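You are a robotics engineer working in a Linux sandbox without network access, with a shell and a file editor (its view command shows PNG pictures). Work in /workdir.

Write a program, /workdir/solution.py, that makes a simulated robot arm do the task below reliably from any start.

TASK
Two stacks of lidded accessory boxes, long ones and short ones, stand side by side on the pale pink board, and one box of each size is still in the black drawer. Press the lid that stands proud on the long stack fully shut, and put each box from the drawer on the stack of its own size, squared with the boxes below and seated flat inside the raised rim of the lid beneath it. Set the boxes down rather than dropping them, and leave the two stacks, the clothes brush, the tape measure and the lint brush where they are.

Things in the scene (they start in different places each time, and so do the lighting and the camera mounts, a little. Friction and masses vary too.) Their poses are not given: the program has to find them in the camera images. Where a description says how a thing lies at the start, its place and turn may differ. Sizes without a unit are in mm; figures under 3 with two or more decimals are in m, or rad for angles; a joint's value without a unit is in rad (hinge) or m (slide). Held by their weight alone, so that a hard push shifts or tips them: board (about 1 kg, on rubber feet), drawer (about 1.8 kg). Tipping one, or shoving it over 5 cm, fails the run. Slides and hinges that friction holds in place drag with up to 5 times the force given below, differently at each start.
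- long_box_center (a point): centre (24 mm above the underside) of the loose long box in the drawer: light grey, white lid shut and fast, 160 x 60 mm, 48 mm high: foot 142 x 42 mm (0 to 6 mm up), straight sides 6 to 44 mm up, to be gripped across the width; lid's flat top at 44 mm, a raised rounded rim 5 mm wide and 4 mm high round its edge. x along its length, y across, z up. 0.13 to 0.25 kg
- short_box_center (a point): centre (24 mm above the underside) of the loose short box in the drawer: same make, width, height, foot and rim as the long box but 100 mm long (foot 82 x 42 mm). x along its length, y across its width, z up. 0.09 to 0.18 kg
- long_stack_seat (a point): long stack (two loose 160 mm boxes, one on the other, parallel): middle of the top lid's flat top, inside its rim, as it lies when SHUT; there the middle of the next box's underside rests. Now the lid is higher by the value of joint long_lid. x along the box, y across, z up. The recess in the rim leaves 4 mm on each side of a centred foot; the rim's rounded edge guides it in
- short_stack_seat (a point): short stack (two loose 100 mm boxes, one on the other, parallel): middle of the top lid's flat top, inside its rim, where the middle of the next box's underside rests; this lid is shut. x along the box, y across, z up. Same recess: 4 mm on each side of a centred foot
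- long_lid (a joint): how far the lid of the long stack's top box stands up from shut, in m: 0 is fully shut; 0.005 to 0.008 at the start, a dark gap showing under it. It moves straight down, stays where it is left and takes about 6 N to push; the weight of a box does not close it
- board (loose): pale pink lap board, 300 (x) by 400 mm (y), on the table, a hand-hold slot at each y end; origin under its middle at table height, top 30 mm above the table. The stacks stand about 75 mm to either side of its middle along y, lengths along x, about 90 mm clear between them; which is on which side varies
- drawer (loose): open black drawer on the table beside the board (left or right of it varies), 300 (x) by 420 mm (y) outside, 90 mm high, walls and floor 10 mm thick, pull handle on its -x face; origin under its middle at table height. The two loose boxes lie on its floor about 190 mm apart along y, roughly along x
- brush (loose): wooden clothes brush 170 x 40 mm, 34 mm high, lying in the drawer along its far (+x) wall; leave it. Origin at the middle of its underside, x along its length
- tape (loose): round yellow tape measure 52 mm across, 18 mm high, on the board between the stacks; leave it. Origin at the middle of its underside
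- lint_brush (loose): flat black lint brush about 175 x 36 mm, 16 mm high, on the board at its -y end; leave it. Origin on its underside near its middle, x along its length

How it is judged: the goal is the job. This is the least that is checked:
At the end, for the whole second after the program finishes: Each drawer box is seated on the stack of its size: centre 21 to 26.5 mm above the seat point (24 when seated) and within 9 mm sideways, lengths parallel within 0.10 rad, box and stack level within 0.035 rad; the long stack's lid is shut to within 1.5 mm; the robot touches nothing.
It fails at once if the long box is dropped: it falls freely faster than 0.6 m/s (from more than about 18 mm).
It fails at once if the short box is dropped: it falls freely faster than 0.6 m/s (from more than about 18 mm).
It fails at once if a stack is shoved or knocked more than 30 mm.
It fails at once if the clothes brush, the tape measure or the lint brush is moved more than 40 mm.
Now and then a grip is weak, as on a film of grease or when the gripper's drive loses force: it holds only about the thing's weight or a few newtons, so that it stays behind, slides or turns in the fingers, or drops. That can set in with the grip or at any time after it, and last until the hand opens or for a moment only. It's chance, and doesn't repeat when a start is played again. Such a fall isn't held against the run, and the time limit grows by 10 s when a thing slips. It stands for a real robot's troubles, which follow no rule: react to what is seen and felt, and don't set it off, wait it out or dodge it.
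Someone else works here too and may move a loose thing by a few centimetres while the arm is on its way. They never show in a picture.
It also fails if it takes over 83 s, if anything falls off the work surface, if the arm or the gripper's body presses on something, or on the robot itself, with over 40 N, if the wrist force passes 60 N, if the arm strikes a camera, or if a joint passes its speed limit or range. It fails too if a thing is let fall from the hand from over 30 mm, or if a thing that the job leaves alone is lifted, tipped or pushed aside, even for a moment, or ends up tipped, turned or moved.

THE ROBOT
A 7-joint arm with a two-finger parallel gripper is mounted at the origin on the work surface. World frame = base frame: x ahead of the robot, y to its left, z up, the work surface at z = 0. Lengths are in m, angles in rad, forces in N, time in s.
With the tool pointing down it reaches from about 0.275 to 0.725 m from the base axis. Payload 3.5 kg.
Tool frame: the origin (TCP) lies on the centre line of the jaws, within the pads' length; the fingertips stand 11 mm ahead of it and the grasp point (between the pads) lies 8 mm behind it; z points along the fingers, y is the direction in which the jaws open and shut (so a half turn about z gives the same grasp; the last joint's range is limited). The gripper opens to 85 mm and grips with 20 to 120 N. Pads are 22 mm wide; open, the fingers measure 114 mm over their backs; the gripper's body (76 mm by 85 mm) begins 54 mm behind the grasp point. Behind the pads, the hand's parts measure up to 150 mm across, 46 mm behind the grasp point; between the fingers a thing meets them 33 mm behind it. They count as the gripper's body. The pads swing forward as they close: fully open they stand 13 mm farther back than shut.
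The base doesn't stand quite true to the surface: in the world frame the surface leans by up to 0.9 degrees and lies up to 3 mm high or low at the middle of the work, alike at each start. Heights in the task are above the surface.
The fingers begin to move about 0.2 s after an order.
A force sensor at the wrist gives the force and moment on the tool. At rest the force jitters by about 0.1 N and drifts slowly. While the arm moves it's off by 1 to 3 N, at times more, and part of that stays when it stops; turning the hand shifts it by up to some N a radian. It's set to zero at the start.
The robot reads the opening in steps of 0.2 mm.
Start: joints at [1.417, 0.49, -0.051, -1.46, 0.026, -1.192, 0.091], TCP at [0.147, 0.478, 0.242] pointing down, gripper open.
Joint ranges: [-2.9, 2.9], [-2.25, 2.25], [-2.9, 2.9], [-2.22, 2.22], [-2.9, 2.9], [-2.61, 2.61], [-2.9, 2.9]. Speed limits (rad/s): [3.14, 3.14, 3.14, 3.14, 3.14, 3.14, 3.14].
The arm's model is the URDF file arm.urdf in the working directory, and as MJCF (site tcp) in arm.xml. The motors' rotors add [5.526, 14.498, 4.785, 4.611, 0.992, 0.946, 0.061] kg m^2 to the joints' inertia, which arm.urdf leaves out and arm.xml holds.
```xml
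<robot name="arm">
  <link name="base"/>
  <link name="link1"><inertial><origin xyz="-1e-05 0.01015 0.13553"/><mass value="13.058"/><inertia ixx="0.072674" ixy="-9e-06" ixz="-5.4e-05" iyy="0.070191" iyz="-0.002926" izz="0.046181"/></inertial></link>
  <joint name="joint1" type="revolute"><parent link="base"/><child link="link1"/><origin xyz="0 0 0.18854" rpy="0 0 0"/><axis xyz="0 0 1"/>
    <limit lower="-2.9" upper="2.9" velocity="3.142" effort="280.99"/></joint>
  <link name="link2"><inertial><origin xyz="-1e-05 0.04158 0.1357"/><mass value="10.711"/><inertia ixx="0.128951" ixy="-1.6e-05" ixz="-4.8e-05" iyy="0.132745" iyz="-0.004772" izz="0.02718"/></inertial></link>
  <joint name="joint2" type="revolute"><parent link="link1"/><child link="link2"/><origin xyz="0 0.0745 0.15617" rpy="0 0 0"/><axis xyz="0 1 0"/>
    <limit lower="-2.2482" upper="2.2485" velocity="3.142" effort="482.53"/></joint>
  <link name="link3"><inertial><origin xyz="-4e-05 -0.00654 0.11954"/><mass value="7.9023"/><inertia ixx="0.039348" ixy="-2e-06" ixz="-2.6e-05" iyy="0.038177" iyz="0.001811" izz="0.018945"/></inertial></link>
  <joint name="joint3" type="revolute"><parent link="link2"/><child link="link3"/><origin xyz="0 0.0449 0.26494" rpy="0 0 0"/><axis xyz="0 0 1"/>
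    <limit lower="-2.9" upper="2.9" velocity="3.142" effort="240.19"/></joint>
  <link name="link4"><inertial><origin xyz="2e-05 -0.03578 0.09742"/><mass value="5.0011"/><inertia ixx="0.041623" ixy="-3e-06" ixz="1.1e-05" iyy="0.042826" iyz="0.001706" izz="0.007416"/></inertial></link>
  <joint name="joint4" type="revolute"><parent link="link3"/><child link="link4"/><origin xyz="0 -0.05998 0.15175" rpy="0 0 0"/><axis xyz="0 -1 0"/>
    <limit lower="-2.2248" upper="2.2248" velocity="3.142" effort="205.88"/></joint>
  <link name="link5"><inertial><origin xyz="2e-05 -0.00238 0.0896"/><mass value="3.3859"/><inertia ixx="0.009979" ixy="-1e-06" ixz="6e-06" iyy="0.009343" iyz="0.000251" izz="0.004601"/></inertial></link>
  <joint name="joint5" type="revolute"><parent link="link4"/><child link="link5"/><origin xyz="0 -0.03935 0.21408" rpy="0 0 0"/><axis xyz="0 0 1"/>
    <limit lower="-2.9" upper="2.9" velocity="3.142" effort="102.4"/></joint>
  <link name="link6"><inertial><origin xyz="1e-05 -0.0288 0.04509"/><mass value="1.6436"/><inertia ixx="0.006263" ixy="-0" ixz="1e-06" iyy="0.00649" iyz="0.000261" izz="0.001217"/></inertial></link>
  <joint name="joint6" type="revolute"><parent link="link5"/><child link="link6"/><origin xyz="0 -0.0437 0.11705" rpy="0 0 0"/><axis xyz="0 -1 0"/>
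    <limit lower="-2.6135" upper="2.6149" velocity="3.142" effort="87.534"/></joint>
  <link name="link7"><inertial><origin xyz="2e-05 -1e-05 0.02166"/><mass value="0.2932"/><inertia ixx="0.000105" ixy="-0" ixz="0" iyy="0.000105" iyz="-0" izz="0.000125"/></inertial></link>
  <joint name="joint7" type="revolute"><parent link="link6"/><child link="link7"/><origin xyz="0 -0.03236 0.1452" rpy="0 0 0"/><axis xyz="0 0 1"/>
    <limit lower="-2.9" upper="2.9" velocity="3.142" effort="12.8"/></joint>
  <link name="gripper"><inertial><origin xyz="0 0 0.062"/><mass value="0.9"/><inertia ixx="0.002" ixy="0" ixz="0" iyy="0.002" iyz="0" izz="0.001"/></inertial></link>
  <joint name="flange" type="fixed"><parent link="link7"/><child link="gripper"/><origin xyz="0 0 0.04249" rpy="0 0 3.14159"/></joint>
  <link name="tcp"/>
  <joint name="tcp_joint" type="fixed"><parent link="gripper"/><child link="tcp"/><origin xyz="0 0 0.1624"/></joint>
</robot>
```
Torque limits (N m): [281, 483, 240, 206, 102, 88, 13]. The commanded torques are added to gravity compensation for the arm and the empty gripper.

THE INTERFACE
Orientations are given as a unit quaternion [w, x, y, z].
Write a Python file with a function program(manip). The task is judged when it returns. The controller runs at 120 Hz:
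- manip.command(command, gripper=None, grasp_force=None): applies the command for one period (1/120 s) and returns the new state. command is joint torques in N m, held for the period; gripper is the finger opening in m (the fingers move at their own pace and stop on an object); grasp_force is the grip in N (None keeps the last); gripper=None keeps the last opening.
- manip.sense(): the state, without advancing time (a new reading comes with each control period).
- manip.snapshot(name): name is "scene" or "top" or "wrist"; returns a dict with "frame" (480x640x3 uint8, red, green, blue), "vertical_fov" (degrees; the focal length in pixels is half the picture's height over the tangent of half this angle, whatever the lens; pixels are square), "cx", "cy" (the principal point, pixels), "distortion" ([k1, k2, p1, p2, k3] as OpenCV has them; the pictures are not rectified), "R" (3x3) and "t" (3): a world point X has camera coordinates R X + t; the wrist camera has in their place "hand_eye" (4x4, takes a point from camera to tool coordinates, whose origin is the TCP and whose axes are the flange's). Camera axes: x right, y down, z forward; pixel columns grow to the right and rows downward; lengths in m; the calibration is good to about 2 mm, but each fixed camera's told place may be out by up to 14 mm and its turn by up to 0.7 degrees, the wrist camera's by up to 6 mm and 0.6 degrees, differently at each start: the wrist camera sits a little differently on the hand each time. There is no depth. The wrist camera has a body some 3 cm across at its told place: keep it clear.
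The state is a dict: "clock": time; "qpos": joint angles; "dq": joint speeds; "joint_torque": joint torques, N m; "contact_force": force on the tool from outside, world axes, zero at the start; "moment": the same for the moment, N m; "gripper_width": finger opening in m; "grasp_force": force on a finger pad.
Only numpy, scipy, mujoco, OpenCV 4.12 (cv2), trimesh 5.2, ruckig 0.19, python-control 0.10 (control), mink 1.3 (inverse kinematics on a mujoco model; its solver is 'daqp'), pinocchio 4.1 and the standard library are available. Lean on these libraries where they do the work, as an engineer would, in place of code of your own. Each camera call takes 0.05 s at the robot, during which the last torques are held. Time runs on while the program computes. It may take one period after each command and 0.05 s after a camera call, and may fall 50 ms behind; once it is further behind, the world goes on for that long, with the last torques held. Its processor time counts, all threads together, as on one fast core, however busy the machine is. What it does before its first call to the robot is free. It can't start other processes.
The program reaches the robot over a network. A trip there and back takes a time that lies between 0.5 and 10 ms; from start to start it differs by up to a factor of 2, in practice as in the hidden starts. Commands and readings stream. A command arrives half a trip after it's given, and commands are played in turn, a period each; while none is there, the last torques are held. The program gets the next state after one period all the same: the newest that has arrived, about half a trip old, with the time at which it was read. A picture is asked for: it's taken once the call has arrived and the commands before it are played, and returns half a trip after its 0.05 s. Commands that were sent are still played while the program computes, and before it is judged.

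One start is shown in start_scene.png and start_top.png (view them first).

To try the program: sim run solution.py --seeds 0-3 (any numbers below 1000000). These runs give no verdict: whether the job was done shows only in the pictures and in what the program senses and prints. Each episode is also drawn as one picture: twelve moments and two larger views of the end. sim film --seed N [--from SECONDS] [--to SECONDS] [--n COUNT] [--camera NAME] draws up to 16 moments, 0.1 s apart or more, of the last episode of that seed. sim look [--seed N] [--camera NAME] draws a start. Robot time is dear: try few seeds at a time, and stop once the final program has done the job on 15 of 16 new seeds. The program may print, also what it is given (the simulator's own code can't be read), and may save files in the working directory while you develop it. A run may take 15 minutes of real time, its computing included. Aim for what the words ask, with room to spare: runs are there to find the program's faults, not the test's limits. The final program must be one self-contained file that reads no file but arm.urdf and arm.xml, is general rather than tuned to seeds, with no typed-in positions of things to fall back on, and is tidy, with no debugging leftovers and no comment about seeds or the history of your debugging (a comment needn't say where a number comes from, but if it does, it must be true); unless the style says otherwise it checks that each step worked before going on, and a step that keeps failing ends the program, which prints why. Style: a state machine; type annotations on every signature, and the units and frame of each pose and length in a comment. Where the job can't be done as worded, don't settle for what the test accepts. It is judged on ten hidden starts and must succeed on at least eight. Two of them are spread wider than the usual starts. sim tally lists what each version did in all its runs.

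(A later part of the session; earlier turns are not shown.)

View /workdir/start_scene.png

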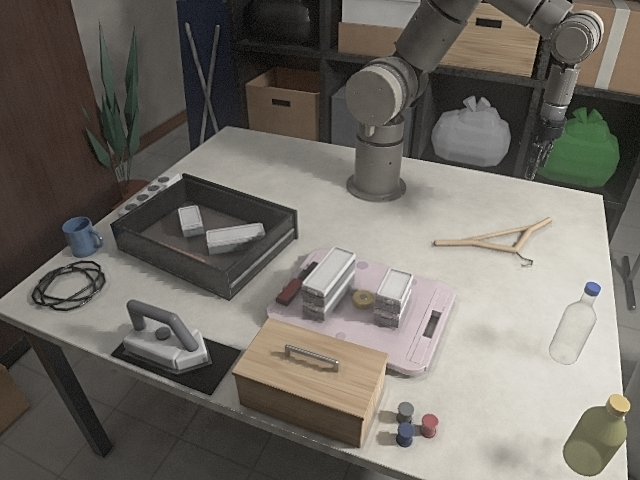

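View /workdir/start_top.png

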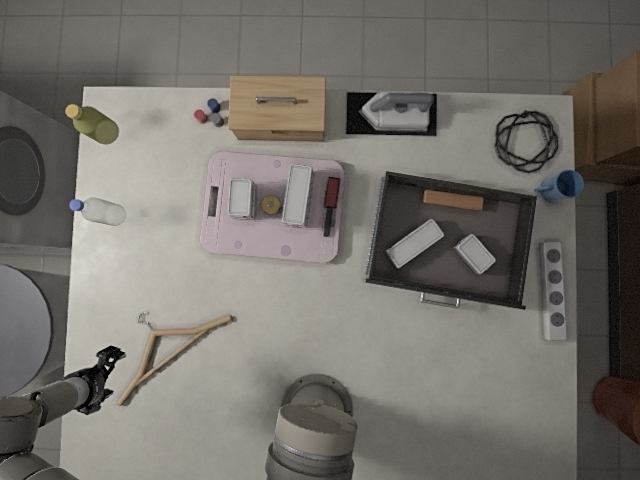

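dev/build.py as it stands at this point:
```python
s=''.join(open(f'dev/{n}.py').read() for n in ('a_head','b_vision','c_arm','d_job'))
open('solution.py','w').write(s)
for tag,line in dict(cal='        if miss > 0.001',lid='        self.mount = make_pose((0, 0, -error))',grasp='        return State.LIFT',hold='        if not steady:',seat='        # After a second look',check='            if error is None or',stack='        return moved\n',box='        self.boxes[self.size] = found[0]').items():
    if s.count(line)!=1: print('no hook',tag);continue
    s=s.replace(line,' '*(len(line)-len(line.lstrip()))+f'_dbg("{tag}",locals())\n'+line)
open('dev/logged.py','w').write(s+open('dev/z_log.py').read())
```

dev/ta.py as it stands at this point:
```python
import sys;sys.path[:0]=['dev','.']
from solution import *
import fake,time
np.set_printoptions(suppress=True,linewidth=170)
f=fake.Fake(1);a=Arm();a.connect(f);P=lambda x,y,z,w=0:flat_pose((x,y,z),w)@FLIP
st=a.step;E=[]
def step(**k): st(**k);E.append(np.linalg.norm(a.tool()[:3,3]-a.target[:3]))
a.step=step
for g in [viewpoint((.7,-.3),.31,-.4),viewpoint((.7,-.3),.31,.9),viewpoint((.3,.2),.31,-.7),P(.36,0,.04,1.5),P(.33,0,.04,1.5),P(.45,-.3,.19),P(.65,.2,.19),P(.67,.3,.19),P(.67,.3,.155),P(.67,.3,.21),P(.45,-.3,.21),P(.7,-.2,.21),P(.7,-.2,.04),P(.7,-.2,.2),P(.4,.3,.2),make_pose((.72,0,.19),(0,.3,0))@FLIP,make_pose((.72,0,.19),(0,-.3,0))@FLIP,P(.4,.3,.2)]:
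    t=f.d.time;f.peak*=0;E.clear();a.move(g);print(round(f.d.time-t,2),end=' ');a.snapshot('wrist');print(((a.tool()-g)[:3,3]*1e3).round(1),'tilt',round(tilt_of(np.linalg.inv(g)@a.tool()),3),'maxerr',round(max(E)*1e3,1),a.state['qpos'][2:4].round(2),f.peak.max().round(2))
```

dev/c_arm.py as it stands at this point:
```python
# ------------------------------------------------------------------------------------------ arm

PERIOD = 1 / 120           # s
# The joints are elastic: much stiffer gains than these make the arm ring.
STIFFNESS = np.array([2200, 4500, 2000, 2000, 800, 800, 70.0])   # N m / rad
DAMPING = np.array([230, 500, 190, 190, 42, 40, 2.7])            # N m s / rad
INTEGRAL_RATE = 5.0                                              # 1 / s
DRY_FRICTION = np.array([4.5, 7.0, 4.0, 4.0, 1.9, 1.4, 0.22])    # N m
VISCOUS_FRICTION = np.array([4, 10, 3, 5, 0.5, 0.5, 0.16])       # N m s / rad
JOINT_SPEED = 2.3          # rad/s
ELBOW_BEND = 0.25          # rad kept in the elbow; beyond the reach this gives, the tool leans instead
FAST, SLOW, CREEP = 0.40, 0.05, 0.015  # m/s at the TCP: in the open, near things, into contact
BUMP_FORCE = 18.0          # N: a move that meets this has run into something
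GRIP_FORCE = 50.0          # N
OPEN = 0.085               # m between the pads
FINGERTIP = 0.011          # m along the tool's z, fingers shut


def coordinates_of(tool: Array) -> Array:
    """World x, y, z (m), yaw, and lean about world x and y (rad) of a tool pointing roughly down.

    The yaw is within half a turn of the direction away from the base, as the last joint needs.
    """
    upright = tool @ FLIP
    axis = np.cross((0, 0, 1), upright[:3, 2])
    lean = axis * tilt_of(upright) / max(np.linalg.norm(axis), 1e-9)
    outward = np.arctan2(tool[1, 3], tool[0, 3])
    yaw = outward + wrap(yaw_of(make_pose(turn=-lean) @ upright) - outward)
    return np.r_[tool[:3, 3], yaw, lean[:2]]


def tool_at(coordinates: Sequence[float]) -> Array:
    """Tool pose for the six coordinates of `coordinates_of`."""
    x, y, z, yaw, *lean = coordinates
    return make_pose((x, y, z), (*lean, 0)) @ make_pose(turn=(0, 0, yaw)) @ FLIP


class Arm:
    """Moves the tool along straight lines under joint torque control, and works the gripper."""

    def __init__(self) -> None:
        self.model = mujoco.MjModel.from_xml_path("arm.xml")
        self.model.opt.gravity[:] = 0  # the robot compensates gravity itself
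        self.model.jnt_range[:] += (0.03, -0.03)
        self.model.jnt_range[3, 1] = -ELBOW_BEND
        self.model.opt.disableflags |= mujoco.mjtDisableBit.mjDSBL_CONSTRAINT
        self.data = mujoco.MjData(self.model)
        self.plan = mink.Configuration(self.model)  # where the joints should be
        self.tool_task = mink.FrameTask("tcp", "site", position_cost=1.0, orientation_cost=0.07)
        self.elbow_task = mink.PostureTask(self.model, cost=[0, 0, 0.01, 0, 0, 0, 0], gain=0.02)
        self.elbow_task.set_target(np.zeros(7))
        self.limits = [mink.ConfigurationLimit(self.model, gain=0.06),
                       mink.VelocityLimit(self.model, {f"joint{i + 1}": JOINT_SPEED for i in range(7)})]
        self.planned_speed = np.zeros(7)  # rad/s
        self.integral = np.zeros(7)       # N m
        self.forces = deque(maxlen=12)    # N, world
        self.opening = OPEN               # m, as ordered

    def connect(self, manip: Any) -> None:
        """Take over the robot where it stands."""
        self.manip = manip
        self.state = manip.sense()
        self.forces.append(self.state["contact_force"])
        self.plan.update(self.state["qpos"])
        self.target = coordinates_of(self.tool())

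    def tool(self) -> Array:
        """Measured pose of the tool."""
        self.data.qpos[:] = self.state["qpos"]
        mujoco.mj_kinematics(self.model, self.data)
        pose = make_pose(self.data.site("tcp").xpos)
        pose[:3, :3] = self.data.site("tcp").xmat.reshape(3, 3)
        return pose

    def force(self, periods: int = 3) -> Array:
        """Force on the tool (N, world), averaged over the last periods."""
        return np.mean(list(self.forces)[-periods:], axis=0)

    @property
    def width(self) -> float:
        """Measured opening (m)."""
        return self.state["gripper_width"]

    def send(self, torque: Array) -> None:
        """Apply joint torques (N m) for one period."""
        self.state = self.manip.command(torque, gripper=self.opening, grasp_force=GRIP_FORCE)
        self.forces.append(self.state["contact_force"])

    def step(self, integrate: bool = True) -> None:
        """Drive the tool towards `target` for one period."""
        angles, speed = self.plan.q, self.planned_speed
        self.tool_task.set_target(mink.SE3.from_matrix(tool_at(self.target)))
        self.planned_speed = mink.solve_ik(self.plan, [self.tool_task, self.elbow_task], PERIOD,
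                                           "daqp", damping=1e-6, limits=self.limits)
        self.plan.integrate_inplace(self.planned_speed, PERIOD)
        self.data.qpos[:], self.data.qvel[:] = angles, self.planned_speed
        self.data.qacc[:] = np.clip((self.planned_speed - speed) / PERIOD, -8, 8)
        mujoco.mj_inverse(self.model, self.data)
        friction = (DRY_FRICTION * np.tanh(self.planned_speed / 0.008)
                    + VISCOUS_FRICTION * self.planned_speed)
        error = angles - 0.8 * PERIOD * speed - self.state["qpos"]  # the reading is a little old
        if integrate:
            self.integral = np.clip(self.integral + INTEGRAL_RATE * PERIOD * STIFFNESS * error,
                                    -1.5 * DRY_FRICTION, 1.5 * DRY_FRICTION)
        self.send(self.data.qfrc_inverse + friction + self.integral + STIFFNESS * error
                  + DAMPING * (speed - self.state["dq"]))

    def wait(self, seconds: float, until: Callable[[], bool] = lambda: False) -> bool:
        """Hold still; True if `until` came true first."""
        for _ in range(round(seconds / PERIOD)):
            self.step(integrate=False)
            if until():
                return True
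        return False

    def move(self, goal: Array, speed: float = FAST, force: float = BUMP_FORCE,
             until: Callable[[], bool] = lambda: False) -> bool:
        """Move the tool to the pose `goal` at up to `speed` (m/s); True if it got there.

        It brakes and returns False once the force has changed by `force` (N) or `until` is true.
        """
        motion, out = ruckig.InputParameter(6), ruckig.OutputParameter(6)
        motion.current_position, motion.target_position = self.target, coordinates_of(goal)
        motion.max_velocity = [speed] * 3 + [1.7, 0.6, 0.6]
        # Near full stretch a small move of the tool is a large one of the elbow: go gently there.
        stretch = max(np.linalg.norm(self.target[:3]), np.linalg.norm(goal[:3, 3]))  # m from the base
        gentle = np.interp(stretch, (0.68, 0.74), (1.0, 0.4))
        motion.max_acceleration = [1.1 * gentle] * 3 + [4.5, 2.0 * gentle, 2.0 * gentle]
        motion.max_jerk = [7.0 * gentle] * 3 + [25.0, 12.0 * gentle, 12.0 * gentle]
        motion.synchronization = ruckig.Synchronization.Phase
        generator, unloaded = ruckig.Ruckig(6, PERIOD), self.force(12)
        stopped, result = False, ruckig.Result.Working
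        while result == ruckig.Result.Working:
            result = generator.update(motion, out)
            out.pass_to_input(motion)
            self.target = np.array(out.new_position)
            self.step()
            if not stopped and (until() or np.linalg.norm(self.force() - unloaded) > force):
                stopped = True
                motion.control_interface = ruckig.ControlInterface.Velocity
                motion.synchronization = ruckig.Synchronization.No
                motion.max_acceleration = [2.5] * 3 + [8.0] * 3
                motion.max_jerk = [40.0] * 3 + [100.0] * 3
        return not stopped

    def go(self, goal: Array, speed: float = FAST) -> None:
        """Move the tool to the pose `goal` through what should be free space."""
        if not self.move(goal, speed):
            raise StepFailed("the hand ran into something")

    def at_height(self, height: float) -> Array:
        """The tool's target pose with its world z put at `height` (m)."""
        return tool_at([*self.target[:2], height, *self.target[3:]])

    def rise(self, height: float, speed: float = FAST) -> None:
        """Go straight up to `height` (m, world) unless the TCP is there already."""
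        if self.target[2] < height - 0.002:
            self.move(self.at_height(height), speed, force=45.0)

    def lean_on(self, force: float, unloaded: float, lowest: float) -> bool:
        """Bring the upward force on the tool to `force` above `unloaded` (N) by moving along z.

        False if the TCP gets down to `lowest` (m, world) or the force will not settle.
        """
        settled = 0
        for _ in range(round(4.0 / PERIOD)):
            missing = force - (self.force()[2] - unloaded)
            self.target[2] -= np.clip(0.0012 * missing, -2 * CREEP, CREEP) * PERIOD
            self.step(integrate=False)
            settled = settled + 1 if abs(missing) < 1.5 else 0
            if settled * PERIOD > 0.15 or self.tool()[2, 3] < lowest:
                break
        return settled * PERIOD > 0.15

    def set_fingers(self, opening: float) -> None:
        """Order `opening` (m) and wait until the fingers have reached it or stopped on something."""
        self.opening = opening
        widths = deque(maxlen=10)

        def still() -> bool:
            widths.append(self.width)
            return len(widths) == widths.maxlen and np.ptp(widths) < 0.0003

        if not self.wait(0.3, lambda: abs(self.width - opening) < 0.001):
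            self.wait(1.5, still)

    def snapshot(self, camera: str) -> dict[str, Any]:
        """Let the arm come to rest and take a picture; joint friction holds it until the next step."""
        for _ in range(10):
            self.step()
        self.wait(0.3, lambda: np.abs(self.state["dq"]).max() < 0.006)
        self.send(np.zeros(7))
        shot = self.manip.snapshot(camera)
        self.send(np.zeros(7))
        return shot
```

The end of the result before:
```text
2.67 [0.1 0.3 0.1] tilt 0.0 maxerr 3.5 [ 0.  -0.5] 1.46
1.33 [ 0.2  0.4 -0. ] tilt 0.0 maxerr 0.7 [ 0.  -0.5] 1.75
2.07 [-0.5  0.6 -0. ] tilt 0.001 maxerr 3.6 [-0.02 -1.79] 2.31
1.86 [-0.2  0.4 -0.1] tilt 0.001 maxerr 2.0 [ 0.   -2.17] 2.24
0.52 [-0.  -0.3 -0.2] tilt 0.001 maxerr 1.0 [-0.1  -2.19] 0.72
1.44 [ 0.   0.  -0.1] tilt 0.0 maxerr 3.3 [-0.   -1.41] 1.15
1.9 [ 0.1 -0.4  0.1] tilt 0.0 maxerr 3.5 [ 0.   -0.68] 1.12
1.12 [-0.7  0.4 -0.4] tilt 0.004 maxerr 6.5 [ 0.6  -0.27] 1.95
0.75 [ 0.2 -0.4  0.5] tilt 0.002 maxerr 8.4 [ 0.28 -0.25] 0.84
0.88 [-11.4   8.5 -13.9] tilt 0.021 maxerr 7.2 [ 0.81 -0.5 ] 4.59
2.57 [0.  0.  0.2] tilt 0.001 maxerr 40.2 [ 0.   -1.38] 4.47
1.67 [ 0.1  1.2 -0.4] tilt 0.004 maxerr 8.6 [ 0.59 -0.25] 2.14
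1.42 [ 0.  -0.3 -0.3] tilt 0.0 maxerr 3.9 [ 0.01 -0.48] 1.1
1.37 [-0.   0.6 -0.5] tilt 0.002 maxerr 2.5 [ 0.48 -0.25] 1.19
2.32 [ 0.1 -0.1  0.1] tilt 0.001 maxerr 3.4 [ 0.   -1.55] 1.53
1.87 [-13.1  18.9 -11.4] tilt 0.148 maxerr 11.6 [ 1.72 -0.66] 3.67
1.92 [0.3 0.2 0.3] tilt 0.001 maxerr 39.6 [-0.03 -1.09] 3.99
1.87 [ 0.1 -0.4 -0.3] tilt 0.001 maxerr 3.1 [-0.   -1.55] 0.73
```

```bash
cd /workdir; sed -i 's/cost=\[0, 0, 0.01, 0, 0, 0, 0\]/cost=[0, 0, 1.0, 0, 0, 0, 0]/' dev/c_arm.py; python3 dev/build.py; python3 dev/ta.py
```

```text
2.67 [0.1 0.4 0.2] tilt 0.0 maxerr 3.6 [-0.  -0.5] 1.46
1.33 [ 0.1  0.4 -0. ] tilt 0.0 maxerr 0.8 [ 0.  -0.5] 1.75
2.07 [ 0.  -0.1 -0. ] tilt 0.001 maxerr 3.9 [ 0.  -1.8] 2.31
1.86 [-0.2  0.2  0.1] tilt 0.0 maxerr 2.1 [-0.   -2.17] 2.24
0.52 [ 0.6 -0.2 -0.1] tilt 0.048 maxerr 1.2 [-0.   -2.19] 0.37
1.44 [0.2 0.6 0.1] tilt 0.001 maxerr 4.6 [-0.   -1.41] 1.16
1.9 [ 0.1 -0.3  0.3] tilt 0.0 maxerr 2.8 [ 0.   -0.68] 1.12
1.12 [-0.1 -0.6  0.1] tilt 0.045 maxerr 2.2 [-0.   -0.25] 1.24
0.75 [-0.2 -0.1  0.7] tilt 0.021 maxerr 1.2 [-0.   -0.25] 0.13
0.88 [-0.6 -0.3 -0.7] tilt 0.059 maxerr 1.7 [ 0.   -0.25] 0.17
2.57 [0.2 0.2 0.1] tilt 0.001 maxerr 9.2 [ 0.   -1.38] 2.77
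1.67 [-0.4 -0.1 -0. ] tilt 0.043 maxerr 2.0 [ 0.   -0.25] 1.66
1.42 [ 0.2 -0.1  0.4] tilt 0.001 maxerr 3.2 [ 0.   -0.47] 1.14
1.37 [-0.6 -0.1 -0.5] tilt 0.034 maxerr 2.4 [ 0.   -0.25] 0.68
2.32 [ 0.2 -0.3  0.1] tilt 0.001 maxerr 7.1 [-0.   -1.55] 2.4
1.87 [-4.   0.4 -1.1] tilt 0.293 maxerr 5.4 [ 0.   -0.25] 2.36
1.92 [-0.  -0.5  0. ] tilt 0.0 maxerr 11.0 [-0.  -1.1] 3.25
1.87 [ 0.1 -0.5 -0.2] tilt 0.001 maxerr 3.2 [-0.   -1.55] 0.73
```

```bash
cd /workdir; sed -i 's/(0.68, 0.74), (1.0, 0.4)/(0.68, 0.75), (1.0, 0.28)/; s/^JOINT_SPEED = 2.3 /JOINT_SPEED = 2.1 /' dev/c_arm.py; python3 dev/build.py; python3 dev/ta.py; sim run dev/logged.py --seeds 8-9;  sim run dev/logged.py --seeds 15-20
```

```text
2.68 [0.1 0.3 0.2] tilt 0.0 maxerr 3.6 [-0.  -0.5] 1.45
1.33 [ 0.1  0.4 -0. ] tilt 0.0 maxerr 0.8 [ 0.  -0.5] 1.75
2.09 [ 0.5 -0.6  0.1] tilt 0.001 maxerr 4.0 [-0.  -1.8] 2.11
1.86 [0.  1.2 0.1] tilt 0.0 maxerr 2.5 [ 0.   -2.17] 2.12
0.52 [ 0.7 -0.2 -0.1] tilt 0.048 maxerr 1.3 [-0.   -2.19] 0.36
1.44 [0.1 0.6 0. ] tilt 0.001 maxerr 4.6 [-0.   -1.41] 1.16
1.91 [ 0.1 -0.3  0.3] tilt 0.0 maxerr 2.8 [ 0.   -0.68] 1.12
1.31 [-0.2 -0.3 -0. ] tilt 0.045 maxerr 2.0 [ 0.   -0.25] 1.11
0.85 [-0.3  0.   0.6] tilt 0.021 maxerr 1.3 [ 0.   -0.25] 0.11
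1.02 [-0.6 -0.3 -0.6] tilt 0.059 maxerr 1.4 [ 0.   -0.25] 0.15
2.96 [0.2 0.1 0.1] tilt 0.001 maxerr 7.5 [-0.   -1.38] 2.31
1.97 [-0.4 -0.1  0. ] tilt 0.044 maxerr 1.8 [-0.   -0.25] 1.42
1.66 [ 0.1 -0.1  0.3] tilt 0.0 maxerr 3.3 [ 0.   -0.47] 0.96
1.61 [-0.5  0.1 -0.6] tilt 0.034 maxerr 2.0 [ 0.   -0.25] 0.6
2.72 [ 0.2 -0.2  0.1] tilt 0.001 maxerr 5.6 [-0.   -1.55] 2.0
2.03 [-4.1  0.4 -1.1] tilt 0.293 maxerr 5.0 [ 0.   -0.25] 2.15
2.07 [-0.1 -0.4 -0.1] tilt 0.0 maxerr 10.0 [ 0.  -1.1] 2.97
2.03 [ 0.2 -0.5 -0.3] tilt 0.001 maxerr 2.9 [-0.   -1.55] 0.68
seed 8: ran (42.63 s, 0.78 s of it while the program computed)
  peaks (forces smoothed over 0.04 s; joint_speed as a share of its limit): {'wrist_N': 35.3, 'joint_speed': 0.56}
  printed:
    9.9 cal [0.8684 1.6295 0.    ] 0.41 [4, 4]
    15.6 lid travel 5.6 zerr -0.4 long-short 0.3
    20.3 short held [-0.   0.  14.8  0.   0.   0. ] bias [-0.1  0.6] w 0.059
    26.0   seat [ 0.  -0.3 -1.6 -0.7 -0.4 -0.2]
    28.0   check short [-0.1  0.8 -1.7 -0.   0.1 -5.1]
    33.4 long held [-0.1  0.  15.9  0.   0.   0. ] bias [0.1 1.8] w 0.059
    36.9   stack long [-1.4 -1.6  0.1  0.1  0.2  7.8]
    39.2   seat [ 0.2  0.   1.9 -0.  -0.5 -0.6]
    41.3   check long [-0.3  1.4 -1.2 -0.1  0.1 -4.3]
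    41.3   check short [ 0.   0.6  0.3  0.   0.  -6.9]
    Done: the lid is shut and both boxes are on their stacks.
    weak ticks 17 log 17690_438
seed 9: ran (43.33 s, 0.68 s of it while the program computed)
  peaks (forces smoothed over 0.04 s; joint_speed as a share of its limit): {'wrist_N': 36.22, 'joint_speed': 0.67}
  printed:
    8.4 cal [-1.6244 -1.1655  0.    ] 0.43 [4, 4]
    14.6 lid travel 7.8 zerr -0.8 long-short -2.0
    19.2 short held [-0.6  0.  16.1  0.   0.   0. ] bias [0.2 8.8] w 0.059
    25.6   seat [ 0.1  0.1  1.1  0.4 -0.4  0.2]
    28.2   check short [ 0.7  0.5 -0.9 -0.   0.  -7.3]
    33.8 long held [-0.8  0.  15.7  0.   0.   0. ] bias [0.2 3.2] w 0.059
    39.6   seat [ 0.3 -0.2 -0.  -0.4 -0.9  0.1]
    42.0   check long [ 0.9  0.1  0.2 -0.  -0.  -0.7]
    42.0   check short [ 0.9  1.4 -0.5  0.  -0.   5.3]
    Done: the lid is shut and both boxes are on their stacks.
    weak ticks 19 log 17694_439
seed 8 drawn, picture: /workdir/pics/film_17_8.png
seed 9 drawn, picture: /workdir/pics/film_17_9.png
2 run
seed 15: ran (44.38 s, 0.59 s of it while the program computed)
  peaks (forces smoothed over 0.04 s; joint_speed as a share of its limit): {'wrist_N': 36.63, 'joint_speed': 0.59}
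  printed:
    9.6 cal [-3.4835  6.5714  0.    ] 0.53 [4, 4]
    16.2 lid travel 7.5 zerr -2.2 long-short -1.8
    21.9 long held [-0.1  0.  15.5  0.   0.   0. ] bias [-0.   2.1] w 0.059
    28.2   seat [ 0.2 -0.  -0.4 -0.2 -0.6 -0.1]
    30.4   check long [-0.5 -0.   0.2 -0.   0.1 -3.9]
    35.5 short held [-0.6  0.  15.   0.   0.   0. ] bias [ 0.4 31.4] w 0.059
    40.9   seat [ 0.2  0.1 -0.4 -0.1 -0.4  0. ]
    43.0   check long [-0.5 -0.   0.5 -0.   0.   2.8]
    43.0   check short [ 0.7  1.1 -1.2 -0.   0.  -2.6]
    Done: the lid is shut and both boxes are on their stacks.
    weak ticks 19 log 17836_532
seed 16: ran (51.6 s, 1.02 s of it while the program computed)
  peaks (forces smoothed over 0.04 s; joint_speed as a share of its limit): {'wrist_N': 56.95, 'joint_speed': 0.57}
  printed:
    8.0 cal [2.2878 0.5509 0.    ] 0.36 [4, 4]
    13.7 lid travel 6.1 zerr -2.5 long-short 1.0
    19.3 long held [ 0.2  0.  14.4  0.   0.   0. ] bias [ -0.7 -22.3] w 0.059
    19.9   hold [ -1.   -0.1 -13.9  -0.7  -5.6  -2.4]
    19.9 s, LIFT: the long box slips in the fingers
    21.9   box [  1.3 -22.8   2.3   0.    0.2 -23.3]
    24.7 long held [ 0.1  0.  14.5  0.   0.   0. ] bias [ -0.5 -17.1] w 0.059
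    25.3   hold [ -0.1  -0.1 -13.7   0.2  -2.9  -1.3]
    25.3 s, LIFT: the long box slips in the fingers
    29.0 long held [ 0.1  0.  15.5  0.   0.   0. ] bias [ -0.2 -10.1] w 0.059
    35.3   seat [ 0.3  0.  -0.8 -0.  -1.   0.8]
    37.3   check long [-0.1  0.3  0.9 -0.   0.  -1.8]
    42.3 short held [-0.4  0.  14.4  0.   0.   0. ] bias [ -0.2 -10.9] w 0.059
    48.1   seat [ 0.4  0.2 -0.9 -0.  -0.9  1.4]
    50.2   check long [-0.1  1.  -1.3 -0.1  0.1 -2.4]
    50.2   check short [ 0.9  0.4 -0.3 -0.  -0.   1.1]
    Done: the lid is shut and both boxes are on their stacks.
    weak ticks 241 log 17898_533
seed 17: ran (42.79 s, 0.59 s of it while the program computed)
  peaks (forces smoothed over 0.04 s; joint_speed as a share of its limit): {'wrist_N': 35.83, 'joint_speed': 0.57}
  printed:
    9.2 cal [-4.3712  0.5796  0.    ] 0.32 [4, 4]
    15.5 lid travel 7.1 zerr -2.9 long-short 1.3
    20.1 short held [-0.1  0.  15.1  0.   0.   0. ] bias [0.  0.4] w 0.059
    23.3   hold [ -1.    0.5  -5.1   0.1 -22.1   4.7]
    The short box has moved in the fingers; allowing for it.
    26.1   seat [ 0.  -0.2 -0.9 -0.7 -0.4 -0.8]
    28.1   check short [ 1.1  0.6 -0.7 -0.   0.1 -8.3]
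    33.5 long held [-0.8  0.  15.8  0.   0.   0. ] bias [0.  2.2] w 0.059
    39.4   seat [ 0.1 -0.1  2.   0.1 -0.6 -1.2]
    41.4   check long [ 0.2  1.3 -0.8 -0.1  0.1 -3.4]
    41.4   check short [  0.6   0.2   0.1   0.   -0.  -10.3]
    Done: the lid is shut and both boxes are on their stacks.
    weak ticks 30 log 17837_535
seed 18: ran (41.33 s, 0.69 s of it while the program computed)
  peaks (forces smoothed over 0.04 s; joint_speed as a share of its limit): {'wrist_N': 36.93, 'joint_speed': 0.64}
  printed:
    8.1 cal [0.8083 0.6929 0.    ] 0.37 [4, 4]
    14.0 lid travel 5.4 zerr -3.1 long-short -2.2
    19.2 short held [-0.4  0.  14.7  0.   0.   0. ] bias [ 0.3 15.5] w 0.059
    25.4   seat [ 0.2 -0.2 -1.3 -0.3 -0.7  0.2]
    27.4   check short [ 1.  -0.2 -1.  -0.   0.  -0.7]
    32.4 long held [-0.6  0.  15.5  0.   0.   0. ] bias [ 0.4 12. ] w 0.059
    37.9   seat [ 0.3 -0.1 -0.2 -0.3 -0.9  0.5]
    40.0   check long [1.1 0.  1.  0.  0.  1.6]
    40.0   check short [ 1.7  1.  -0.4 -0.  -0.   8. ]
    Done: the lid is shut and both boxes are on their stacks.
    weak ticks 19 log 17828_536
seed 19: ran (40.63 s, 0.72 s of it while the program computed)
  peaks (forces smoothed over 0.04 s; joint_speed as a share of its limit): {'wrist_N': 36.48, 'joint_speed': 0.57}
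  printed:
    8.0 cal [-0.9091  4.176   0.    ] 0.41 [4, 4]
    13.7 lid travel 6.5 zerr 0.4 long-short -2.3
    18.2 short held [-0.6  0.  14.7  0.   0.   0. ] bias [ 0.5 32.8] w 0.059
    24.0   seat [ 0.2  0.2 -1.7  0.2 -0.9  0.7]
    26.0   check short [ 0.8 -0.  -1.  -0.   0.  -2.6]
    31.3 long held [-0.4  0.  15.6  0.   0.   0. ] bias [ -0.4 -13.8] w 0.059
    37.2   seat [ 0.2  0.   1.1  0.3 -0.8  0.1]
    39.3   check long [ 1.1  0.   0.  -0.  -0.1 -2.2]
    39.3   check short [ 1.3  1.1 -1.6 -0.   0.   1.9]
    Done: the lid is shut and both boxes are on their stacks.
    weak ticks 18 log 17956_110
seed 20: ran (41.91 s, 0.47 s of it while the program computed)
  peaks (forces smoothed over 0.04 s; joint_speed as a share of its limit): {'wrist_N': 35.59, 'joint_speed': 0.56}
  printed:
    8.0 cal [-1.2682 -0.7722  0.    ] 0.4 [4, 4]
    14.1 lid travel 6.9 zerr -1.0 long-short -0.2
    19.2 long held [-0.4  0.  15.4  0.   0.   0. ] bias [0.4 9.7] w 0.059
    25.0   seat [ 0.4 -0.  -0.6  0.  -1.1  0.4]
    27.0   check long [-0.   0.4  0.1 -0.   0.1 -2. ]
    32.5 short held [ 0.1  0.  15.3  0.   0.   0. ] bias [ 0.6 24.3] w 0.059
    38.5   seat [ 0.4 -0.1 -1.6 -0.2 -1.   0.7]
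    40.6   check long [-0.   1.1 -0.5 -0.1  0.1 -3.7]
    40.6   check short [ 0.   0.5  0.4 -0.  -0.  -2.6]
    Done: the lid is shut and both boxes are on their stacks.
    weak ticks 18 log 17965_344
seed 15 drawn, picture: /workdir/pics/film_23_15.png
seed 16 drawn, picture: /workdir/pics/film_23_16.png
seed 17 drawn, picture: /workdir/pics/film_23_17.png
seed 18 drawn, picture: /workdir/pics/film_23_18.png
seed 19 drawn, picture: /workdir/pics/film_23_19.png
seed 20 drawn, picture: /workdir/pics/film_23_20.png
6 run
```

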